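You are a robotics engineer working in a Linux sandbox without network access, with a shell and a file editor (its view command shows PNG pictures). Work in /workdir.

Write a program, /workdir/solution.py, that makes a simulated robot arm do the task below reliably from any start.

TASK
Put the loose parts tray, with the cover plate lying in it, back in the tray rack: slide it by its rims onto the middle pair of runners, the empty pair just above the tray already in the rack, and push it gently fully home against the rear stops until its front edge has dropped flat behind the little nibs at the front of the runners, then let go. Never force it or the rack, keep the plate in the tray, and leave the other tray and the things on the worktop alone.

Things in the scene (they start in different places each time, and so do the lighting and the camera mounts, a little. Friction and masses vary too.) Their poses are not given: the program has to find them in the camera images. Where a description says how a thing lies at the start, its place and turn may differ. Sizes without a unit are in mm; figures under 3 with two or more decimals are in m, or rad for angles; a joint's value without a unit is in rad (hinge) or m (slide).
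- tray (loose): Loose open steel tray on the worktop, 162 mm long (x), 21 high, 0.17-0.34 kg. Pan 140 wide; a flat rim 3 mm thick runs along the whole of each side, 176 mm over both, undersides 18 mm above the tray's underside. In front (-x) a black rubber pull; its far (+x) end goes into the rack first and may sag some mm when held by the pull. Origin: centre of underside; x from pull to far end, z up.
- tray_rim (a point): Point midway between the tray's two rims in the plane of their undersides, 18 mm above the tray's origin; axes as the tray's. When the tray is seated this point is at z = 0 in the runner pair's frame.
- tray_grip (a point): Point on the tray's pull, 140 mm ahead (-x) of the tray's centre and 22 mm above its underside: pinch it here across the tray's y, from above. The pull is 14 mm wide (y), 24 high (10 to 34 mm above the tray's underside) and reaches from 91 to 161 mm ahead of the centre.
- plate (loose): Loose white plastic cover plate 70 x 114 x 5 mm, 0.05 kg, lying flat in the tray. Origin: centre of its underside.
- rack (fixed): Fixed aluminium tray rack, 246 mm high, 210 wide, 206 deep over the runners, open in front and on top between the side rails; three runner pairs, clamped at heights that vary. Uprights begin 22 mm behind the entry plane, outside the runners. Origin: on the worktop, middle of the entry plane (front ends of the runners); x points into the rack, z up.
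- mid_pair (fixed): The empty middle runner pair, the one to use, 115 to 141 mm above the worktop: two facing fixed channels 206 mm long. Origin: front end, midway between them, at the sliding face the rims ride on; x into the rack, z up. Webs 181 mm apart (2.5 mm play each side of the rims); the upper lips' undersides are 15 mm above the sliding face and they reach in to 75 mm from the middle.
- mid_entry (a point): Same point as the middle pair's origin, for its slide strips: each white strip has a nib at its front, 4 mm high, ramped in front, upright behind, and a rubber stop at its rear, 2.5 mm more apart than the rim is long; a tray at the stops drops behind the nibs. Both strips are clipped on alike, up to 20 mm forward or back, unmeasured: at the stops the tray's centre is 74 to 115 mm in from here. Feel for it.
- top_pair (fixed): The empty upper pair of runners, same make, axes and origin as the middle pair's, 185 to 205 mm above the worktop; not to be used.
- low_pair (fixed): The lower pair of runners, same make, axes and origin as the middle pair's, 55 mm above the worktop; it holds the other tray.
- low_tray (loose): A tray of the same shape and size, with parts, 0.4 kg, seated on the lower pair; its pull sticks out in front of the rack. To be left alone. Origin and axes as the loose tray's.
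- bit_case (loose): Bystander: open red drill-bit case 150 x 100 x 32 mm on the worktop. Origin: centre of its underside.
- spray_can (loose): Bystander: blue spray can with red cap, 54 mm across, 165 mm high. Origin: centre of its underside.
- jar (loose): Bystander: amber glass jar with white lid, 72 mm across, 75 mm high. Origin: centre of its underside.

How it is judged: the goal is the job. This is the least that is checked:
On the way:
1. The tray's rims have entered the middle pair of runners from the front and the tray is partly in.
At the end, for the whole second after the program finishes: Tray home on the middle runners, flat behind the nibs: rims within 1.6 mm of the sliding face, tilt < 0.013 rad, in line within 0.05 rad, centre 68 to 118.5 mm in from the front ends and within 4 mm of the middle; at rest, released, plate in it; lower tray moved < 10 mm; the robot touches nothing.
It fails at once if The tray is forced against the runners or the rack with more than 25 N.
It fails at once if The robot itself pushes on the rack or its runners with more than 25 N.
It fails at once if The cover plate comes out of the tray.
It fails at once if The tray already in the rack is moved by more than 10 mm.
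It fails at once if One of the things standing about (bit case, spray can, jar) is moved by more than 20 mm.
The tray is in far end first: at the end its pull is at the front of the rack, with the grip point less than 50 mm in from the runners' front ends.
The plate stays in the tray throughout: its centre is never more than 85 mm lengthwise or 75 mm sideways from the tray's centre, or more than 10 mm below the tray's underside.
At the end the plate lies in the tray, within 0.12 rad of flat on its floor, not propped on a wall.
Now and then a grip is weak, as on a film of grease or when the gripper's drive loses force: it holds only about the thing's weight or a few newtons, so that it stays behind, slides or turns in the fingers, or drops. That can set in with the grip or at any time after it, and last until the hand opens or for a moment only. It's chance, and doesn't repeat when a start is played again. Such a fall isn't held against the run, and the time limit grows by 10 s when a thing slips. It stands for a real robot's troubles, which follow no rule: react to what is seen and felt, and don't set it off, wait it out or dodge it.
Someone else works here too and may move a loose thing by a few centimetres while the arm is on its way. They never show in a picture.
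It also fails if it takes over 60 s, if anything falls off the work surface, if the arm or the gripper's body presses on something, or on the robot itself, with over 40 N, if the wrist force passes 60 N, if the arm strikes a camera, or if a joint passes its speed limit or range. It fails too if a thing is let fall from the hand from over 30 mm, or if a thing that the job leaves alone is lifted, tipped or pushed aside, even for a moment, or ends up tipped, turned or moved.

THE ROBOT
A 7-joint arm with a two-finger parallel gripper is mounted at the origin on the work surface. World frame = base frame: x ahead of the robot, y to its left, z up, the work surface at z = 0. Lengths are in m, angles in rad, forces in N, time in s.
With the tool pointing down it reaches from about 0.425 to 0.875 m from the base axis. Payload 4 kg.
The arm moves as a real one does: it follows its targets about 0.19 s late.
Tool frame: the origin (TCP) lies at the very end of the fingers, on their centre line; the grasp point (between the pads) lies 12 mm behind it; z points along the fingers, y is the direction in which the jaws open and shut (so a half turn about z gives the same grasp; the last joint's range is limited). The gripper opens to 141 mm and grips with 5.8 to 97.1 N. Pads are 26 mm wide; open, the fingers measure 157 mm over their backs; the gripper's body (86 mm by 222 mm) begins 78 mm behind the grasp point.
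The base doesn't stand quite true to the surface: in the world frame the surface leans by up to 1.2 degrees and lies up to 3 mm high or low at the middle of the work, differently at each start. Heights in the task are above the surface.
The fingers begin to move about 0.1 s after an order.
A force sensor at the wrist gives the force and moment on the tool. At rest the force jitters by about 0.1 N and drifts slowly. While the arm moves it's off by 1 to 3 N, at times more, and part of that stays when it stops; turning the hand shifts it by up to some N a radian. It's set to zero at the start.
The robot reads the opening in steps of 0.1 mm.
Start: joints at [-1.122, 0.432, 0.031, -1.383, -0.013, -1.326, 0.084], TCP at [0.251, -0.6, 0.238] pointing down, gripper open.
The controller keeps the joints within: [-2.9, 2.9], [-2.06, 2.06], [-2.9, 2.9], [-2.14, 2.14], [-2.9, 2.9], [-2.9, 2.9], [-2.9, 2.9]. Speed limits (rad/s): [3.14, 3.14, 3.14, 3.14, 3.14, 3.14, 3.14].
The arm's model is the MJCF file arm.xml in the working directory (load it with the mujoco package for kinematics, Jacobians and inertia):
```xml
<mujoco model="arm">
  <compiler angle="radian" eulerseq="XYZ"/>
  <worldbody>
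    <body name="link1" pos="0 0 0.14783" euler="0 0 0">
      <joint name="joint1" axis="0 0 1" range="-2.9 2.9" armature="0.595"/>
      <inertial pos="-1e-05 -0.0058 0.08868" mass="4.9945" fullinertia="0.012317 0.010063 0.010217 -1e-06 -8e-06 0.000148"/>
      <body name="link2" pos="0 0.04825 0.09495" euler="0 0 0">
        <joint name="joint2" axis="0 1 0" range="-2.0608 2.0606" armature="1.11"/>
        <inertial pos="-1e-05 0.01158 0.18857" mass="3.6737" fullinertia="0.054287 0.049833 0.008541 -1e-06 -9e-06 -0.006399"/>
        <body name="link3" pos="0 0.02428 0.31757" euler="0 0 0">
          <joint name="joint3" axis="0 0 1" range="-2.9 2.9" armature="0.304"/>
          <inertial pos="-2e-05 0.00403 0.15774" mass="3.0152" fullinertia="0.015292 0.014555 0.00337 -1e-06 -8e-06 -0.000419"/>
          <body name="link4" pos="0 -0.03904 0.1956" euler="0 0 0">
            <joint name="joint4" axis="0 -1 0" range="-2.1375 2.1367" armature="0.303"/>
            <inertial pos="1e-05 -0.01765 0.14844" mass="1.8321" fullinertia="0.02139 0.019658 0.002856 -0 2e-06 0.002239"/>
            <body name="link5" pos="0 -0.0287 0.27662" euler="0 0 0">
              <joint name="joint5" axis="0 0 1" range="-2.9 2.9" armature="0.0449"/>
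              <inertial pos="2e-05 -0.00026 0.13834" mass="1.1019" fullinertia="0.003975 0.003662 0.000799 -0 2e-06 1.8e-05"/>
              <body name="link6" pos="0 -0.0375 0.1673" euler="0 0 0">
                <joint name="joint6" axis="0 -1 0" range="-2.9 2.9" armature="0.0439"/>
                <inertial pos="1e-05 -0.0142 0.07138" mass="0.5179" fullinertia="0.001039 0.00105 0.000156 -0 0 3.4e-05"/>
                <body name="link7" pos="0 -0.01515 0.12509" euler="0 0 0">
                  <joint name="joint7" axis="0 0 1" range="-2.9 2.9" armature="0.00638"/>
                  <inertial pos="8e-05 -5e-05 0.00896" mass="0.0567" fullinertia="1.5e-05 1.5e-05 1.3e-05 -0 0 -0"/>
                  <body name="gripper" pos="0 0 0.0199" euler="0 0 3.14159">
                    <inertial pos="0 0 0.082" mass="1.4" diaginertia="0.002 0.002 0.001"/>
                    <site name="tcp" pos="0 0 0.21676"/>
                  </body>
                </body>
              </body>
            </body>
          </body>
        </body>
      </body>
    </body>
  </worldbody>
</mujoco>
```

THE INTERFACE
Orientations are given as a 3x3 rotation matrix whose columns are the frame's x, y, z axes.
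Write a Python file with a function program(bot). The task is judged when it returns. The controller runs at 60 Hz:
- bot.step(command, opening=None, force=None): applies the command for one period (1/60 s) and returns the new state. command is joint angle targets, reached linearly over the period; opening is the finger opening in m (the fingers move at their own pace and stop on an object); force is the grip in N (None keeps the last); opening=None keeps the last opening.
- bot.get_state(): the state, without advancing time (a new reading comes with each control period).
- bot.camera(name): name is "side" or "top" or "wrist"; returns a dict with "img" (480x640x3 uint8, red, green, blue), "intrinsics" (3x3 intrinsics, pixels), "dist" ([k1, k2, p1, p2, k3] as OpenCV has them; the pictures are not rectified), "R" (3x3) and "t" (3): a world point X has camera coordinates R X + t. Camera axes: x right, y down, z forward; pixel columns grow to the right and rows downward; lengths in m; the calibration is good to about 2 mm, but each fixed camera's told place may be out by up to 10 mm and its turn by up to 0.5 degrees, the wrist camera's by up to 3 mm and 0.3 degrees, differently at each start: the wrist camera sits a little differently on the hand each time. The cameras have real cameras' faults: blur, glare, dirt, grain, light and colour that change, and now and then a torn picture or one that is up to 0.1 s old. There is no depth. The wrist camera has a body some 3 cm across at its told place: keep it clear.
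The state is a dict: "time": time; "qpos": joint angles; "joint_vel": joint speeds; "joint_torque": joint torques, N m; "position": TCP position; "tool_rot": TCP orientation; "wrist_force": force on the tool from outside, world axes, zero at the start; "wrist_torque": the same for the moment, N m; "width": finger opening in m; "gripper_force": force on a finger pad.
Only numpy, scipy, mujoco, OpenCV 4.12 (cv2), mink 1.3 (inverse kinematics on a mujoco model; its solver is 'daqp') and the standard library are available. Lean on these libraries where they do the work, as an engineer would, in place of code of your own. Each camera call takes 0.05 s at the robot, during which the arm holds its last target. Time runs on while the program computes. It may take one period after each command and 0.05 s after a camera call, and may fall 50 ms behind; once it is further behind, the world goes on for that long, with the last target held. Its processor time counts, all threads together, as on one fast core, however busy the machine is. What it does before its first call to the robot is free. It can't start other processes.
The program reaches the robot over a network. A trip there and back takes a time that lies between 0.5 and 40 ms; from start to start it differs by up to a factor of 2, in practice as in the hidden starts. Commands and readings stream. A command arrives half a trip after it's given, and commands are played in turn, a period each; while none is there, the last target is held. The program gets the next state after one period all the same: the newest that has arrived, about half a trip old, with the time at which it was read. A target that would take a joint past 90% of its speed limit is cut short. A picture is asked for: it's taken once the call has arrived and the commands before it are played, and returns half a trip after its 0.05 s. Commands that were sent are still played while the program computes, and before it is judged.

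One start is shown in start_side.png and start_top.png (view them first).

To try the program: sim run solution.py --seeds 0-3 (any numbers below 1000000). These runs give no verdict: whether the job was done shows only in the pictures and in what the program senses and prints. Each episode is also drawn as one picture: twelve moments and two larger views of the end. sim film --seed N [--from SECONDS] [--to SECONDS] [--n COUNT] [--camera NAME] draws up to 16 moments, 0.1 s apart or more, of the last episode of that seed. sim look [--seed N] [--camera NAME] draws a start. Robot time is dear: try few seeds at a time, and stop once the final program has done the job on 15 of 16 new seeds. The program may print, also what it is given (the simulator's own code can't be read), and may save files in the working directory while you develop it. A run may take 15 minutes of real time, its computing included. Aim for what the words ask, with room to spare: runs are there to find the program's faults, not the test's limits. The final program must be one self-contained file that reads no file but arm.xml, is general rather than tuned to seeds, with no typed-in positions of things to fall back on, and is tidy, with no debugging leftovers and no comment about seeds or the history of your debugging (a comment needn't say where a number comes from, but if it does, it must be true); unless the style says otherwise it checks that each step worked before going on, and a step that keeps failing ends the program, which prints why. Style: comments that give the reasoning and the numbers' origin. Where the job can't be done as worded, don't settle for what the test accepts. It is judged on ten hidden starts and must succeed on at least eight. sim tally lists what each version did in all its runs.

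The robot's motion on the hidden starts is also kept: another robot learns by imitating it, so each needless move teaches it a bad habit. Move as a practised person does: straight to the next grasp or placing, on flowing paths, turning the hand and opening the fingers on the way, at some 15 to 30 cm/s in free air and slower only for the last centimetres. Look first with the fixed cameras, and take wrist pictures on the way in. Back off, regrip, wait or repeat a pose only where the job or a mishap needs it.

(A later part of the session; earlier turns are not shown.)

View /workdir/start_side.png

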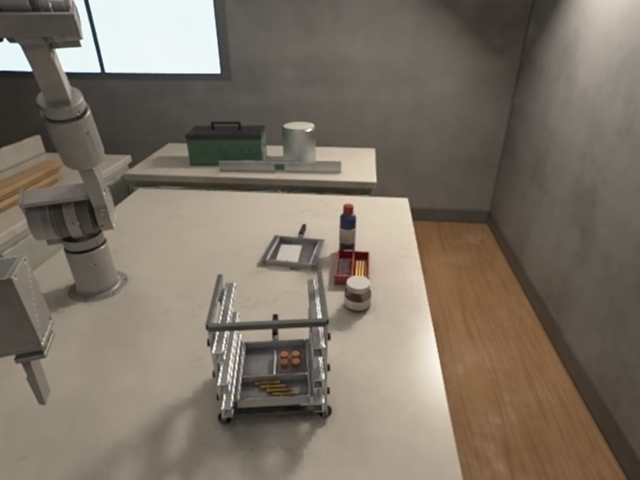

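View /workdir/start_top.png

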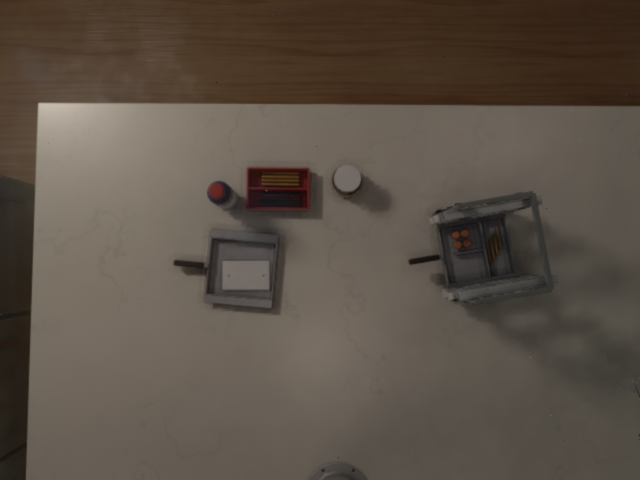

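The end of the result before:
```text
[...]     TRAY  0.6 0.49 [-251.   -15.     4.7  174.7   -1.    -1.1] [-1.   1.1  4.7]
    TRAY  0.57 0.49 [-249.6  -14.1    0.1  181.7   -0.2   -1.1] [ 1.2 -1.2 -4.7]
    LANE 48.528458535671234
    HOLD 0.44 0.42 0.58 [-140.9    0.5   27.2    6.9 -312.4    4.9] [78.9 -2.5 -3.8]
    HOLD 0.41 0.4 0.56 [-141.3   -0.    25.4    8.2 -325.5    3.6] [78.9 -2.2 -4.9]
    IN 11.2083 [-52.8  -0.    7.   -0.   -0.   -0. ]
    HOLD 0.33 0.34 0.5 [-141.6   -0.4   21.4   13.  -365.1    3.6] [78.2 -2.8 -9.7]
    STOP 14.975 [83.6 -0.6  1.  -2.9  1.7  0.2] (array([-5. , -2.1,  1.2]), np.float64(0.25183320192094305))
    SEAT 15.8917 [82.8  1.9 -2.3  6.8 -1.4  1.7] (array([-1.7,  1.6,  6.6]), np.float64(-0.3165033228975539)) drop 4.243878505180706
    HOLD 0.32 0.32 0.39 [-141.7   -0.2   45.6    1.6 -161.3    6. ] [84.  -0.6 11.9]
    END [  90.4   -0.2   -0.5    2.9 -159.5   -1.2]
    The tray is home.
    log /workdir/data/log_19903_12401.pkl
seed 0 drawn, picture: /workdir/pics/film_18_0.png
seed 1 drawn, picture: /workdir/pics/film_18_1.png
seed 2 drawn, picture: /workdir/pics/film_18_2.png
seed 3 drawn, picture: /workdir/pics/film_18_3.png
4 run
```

View /workdir/pics/film_18_0.png

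```bash
cd /workdir; cat > m.py <<'E'
import pickle,cv2,numpy as np,sys,glob
rows=[]
for f in ['19933_12398','19907_12399','19910_12400','19903_12401']:
    st,sh,_=pickle.load(open(f'data/log_{f}.pkl','rb'))
    ims=[c['img'][:320,130:570,::-1] for n,c,*_ in sh[7:] if n=='wrist'][4:]
    if f[:5]=='19933': ims=[ims[i] for i in (0,2,3,4,5,6,8,10,-1,-1)]
    if f[:5]=='19910': ims=ims[1:-1]
    rows+= ims[:10] if len(ims)==10 else [ims[i] for i in (1,2,3,4,5)]
cv2.imwrite('pics/z.png',np.vstack([np.hstack(rows[i:i+5]) for i in range(0,25,5)]))
E
python m.py
```

View /workdir/pics/z.png

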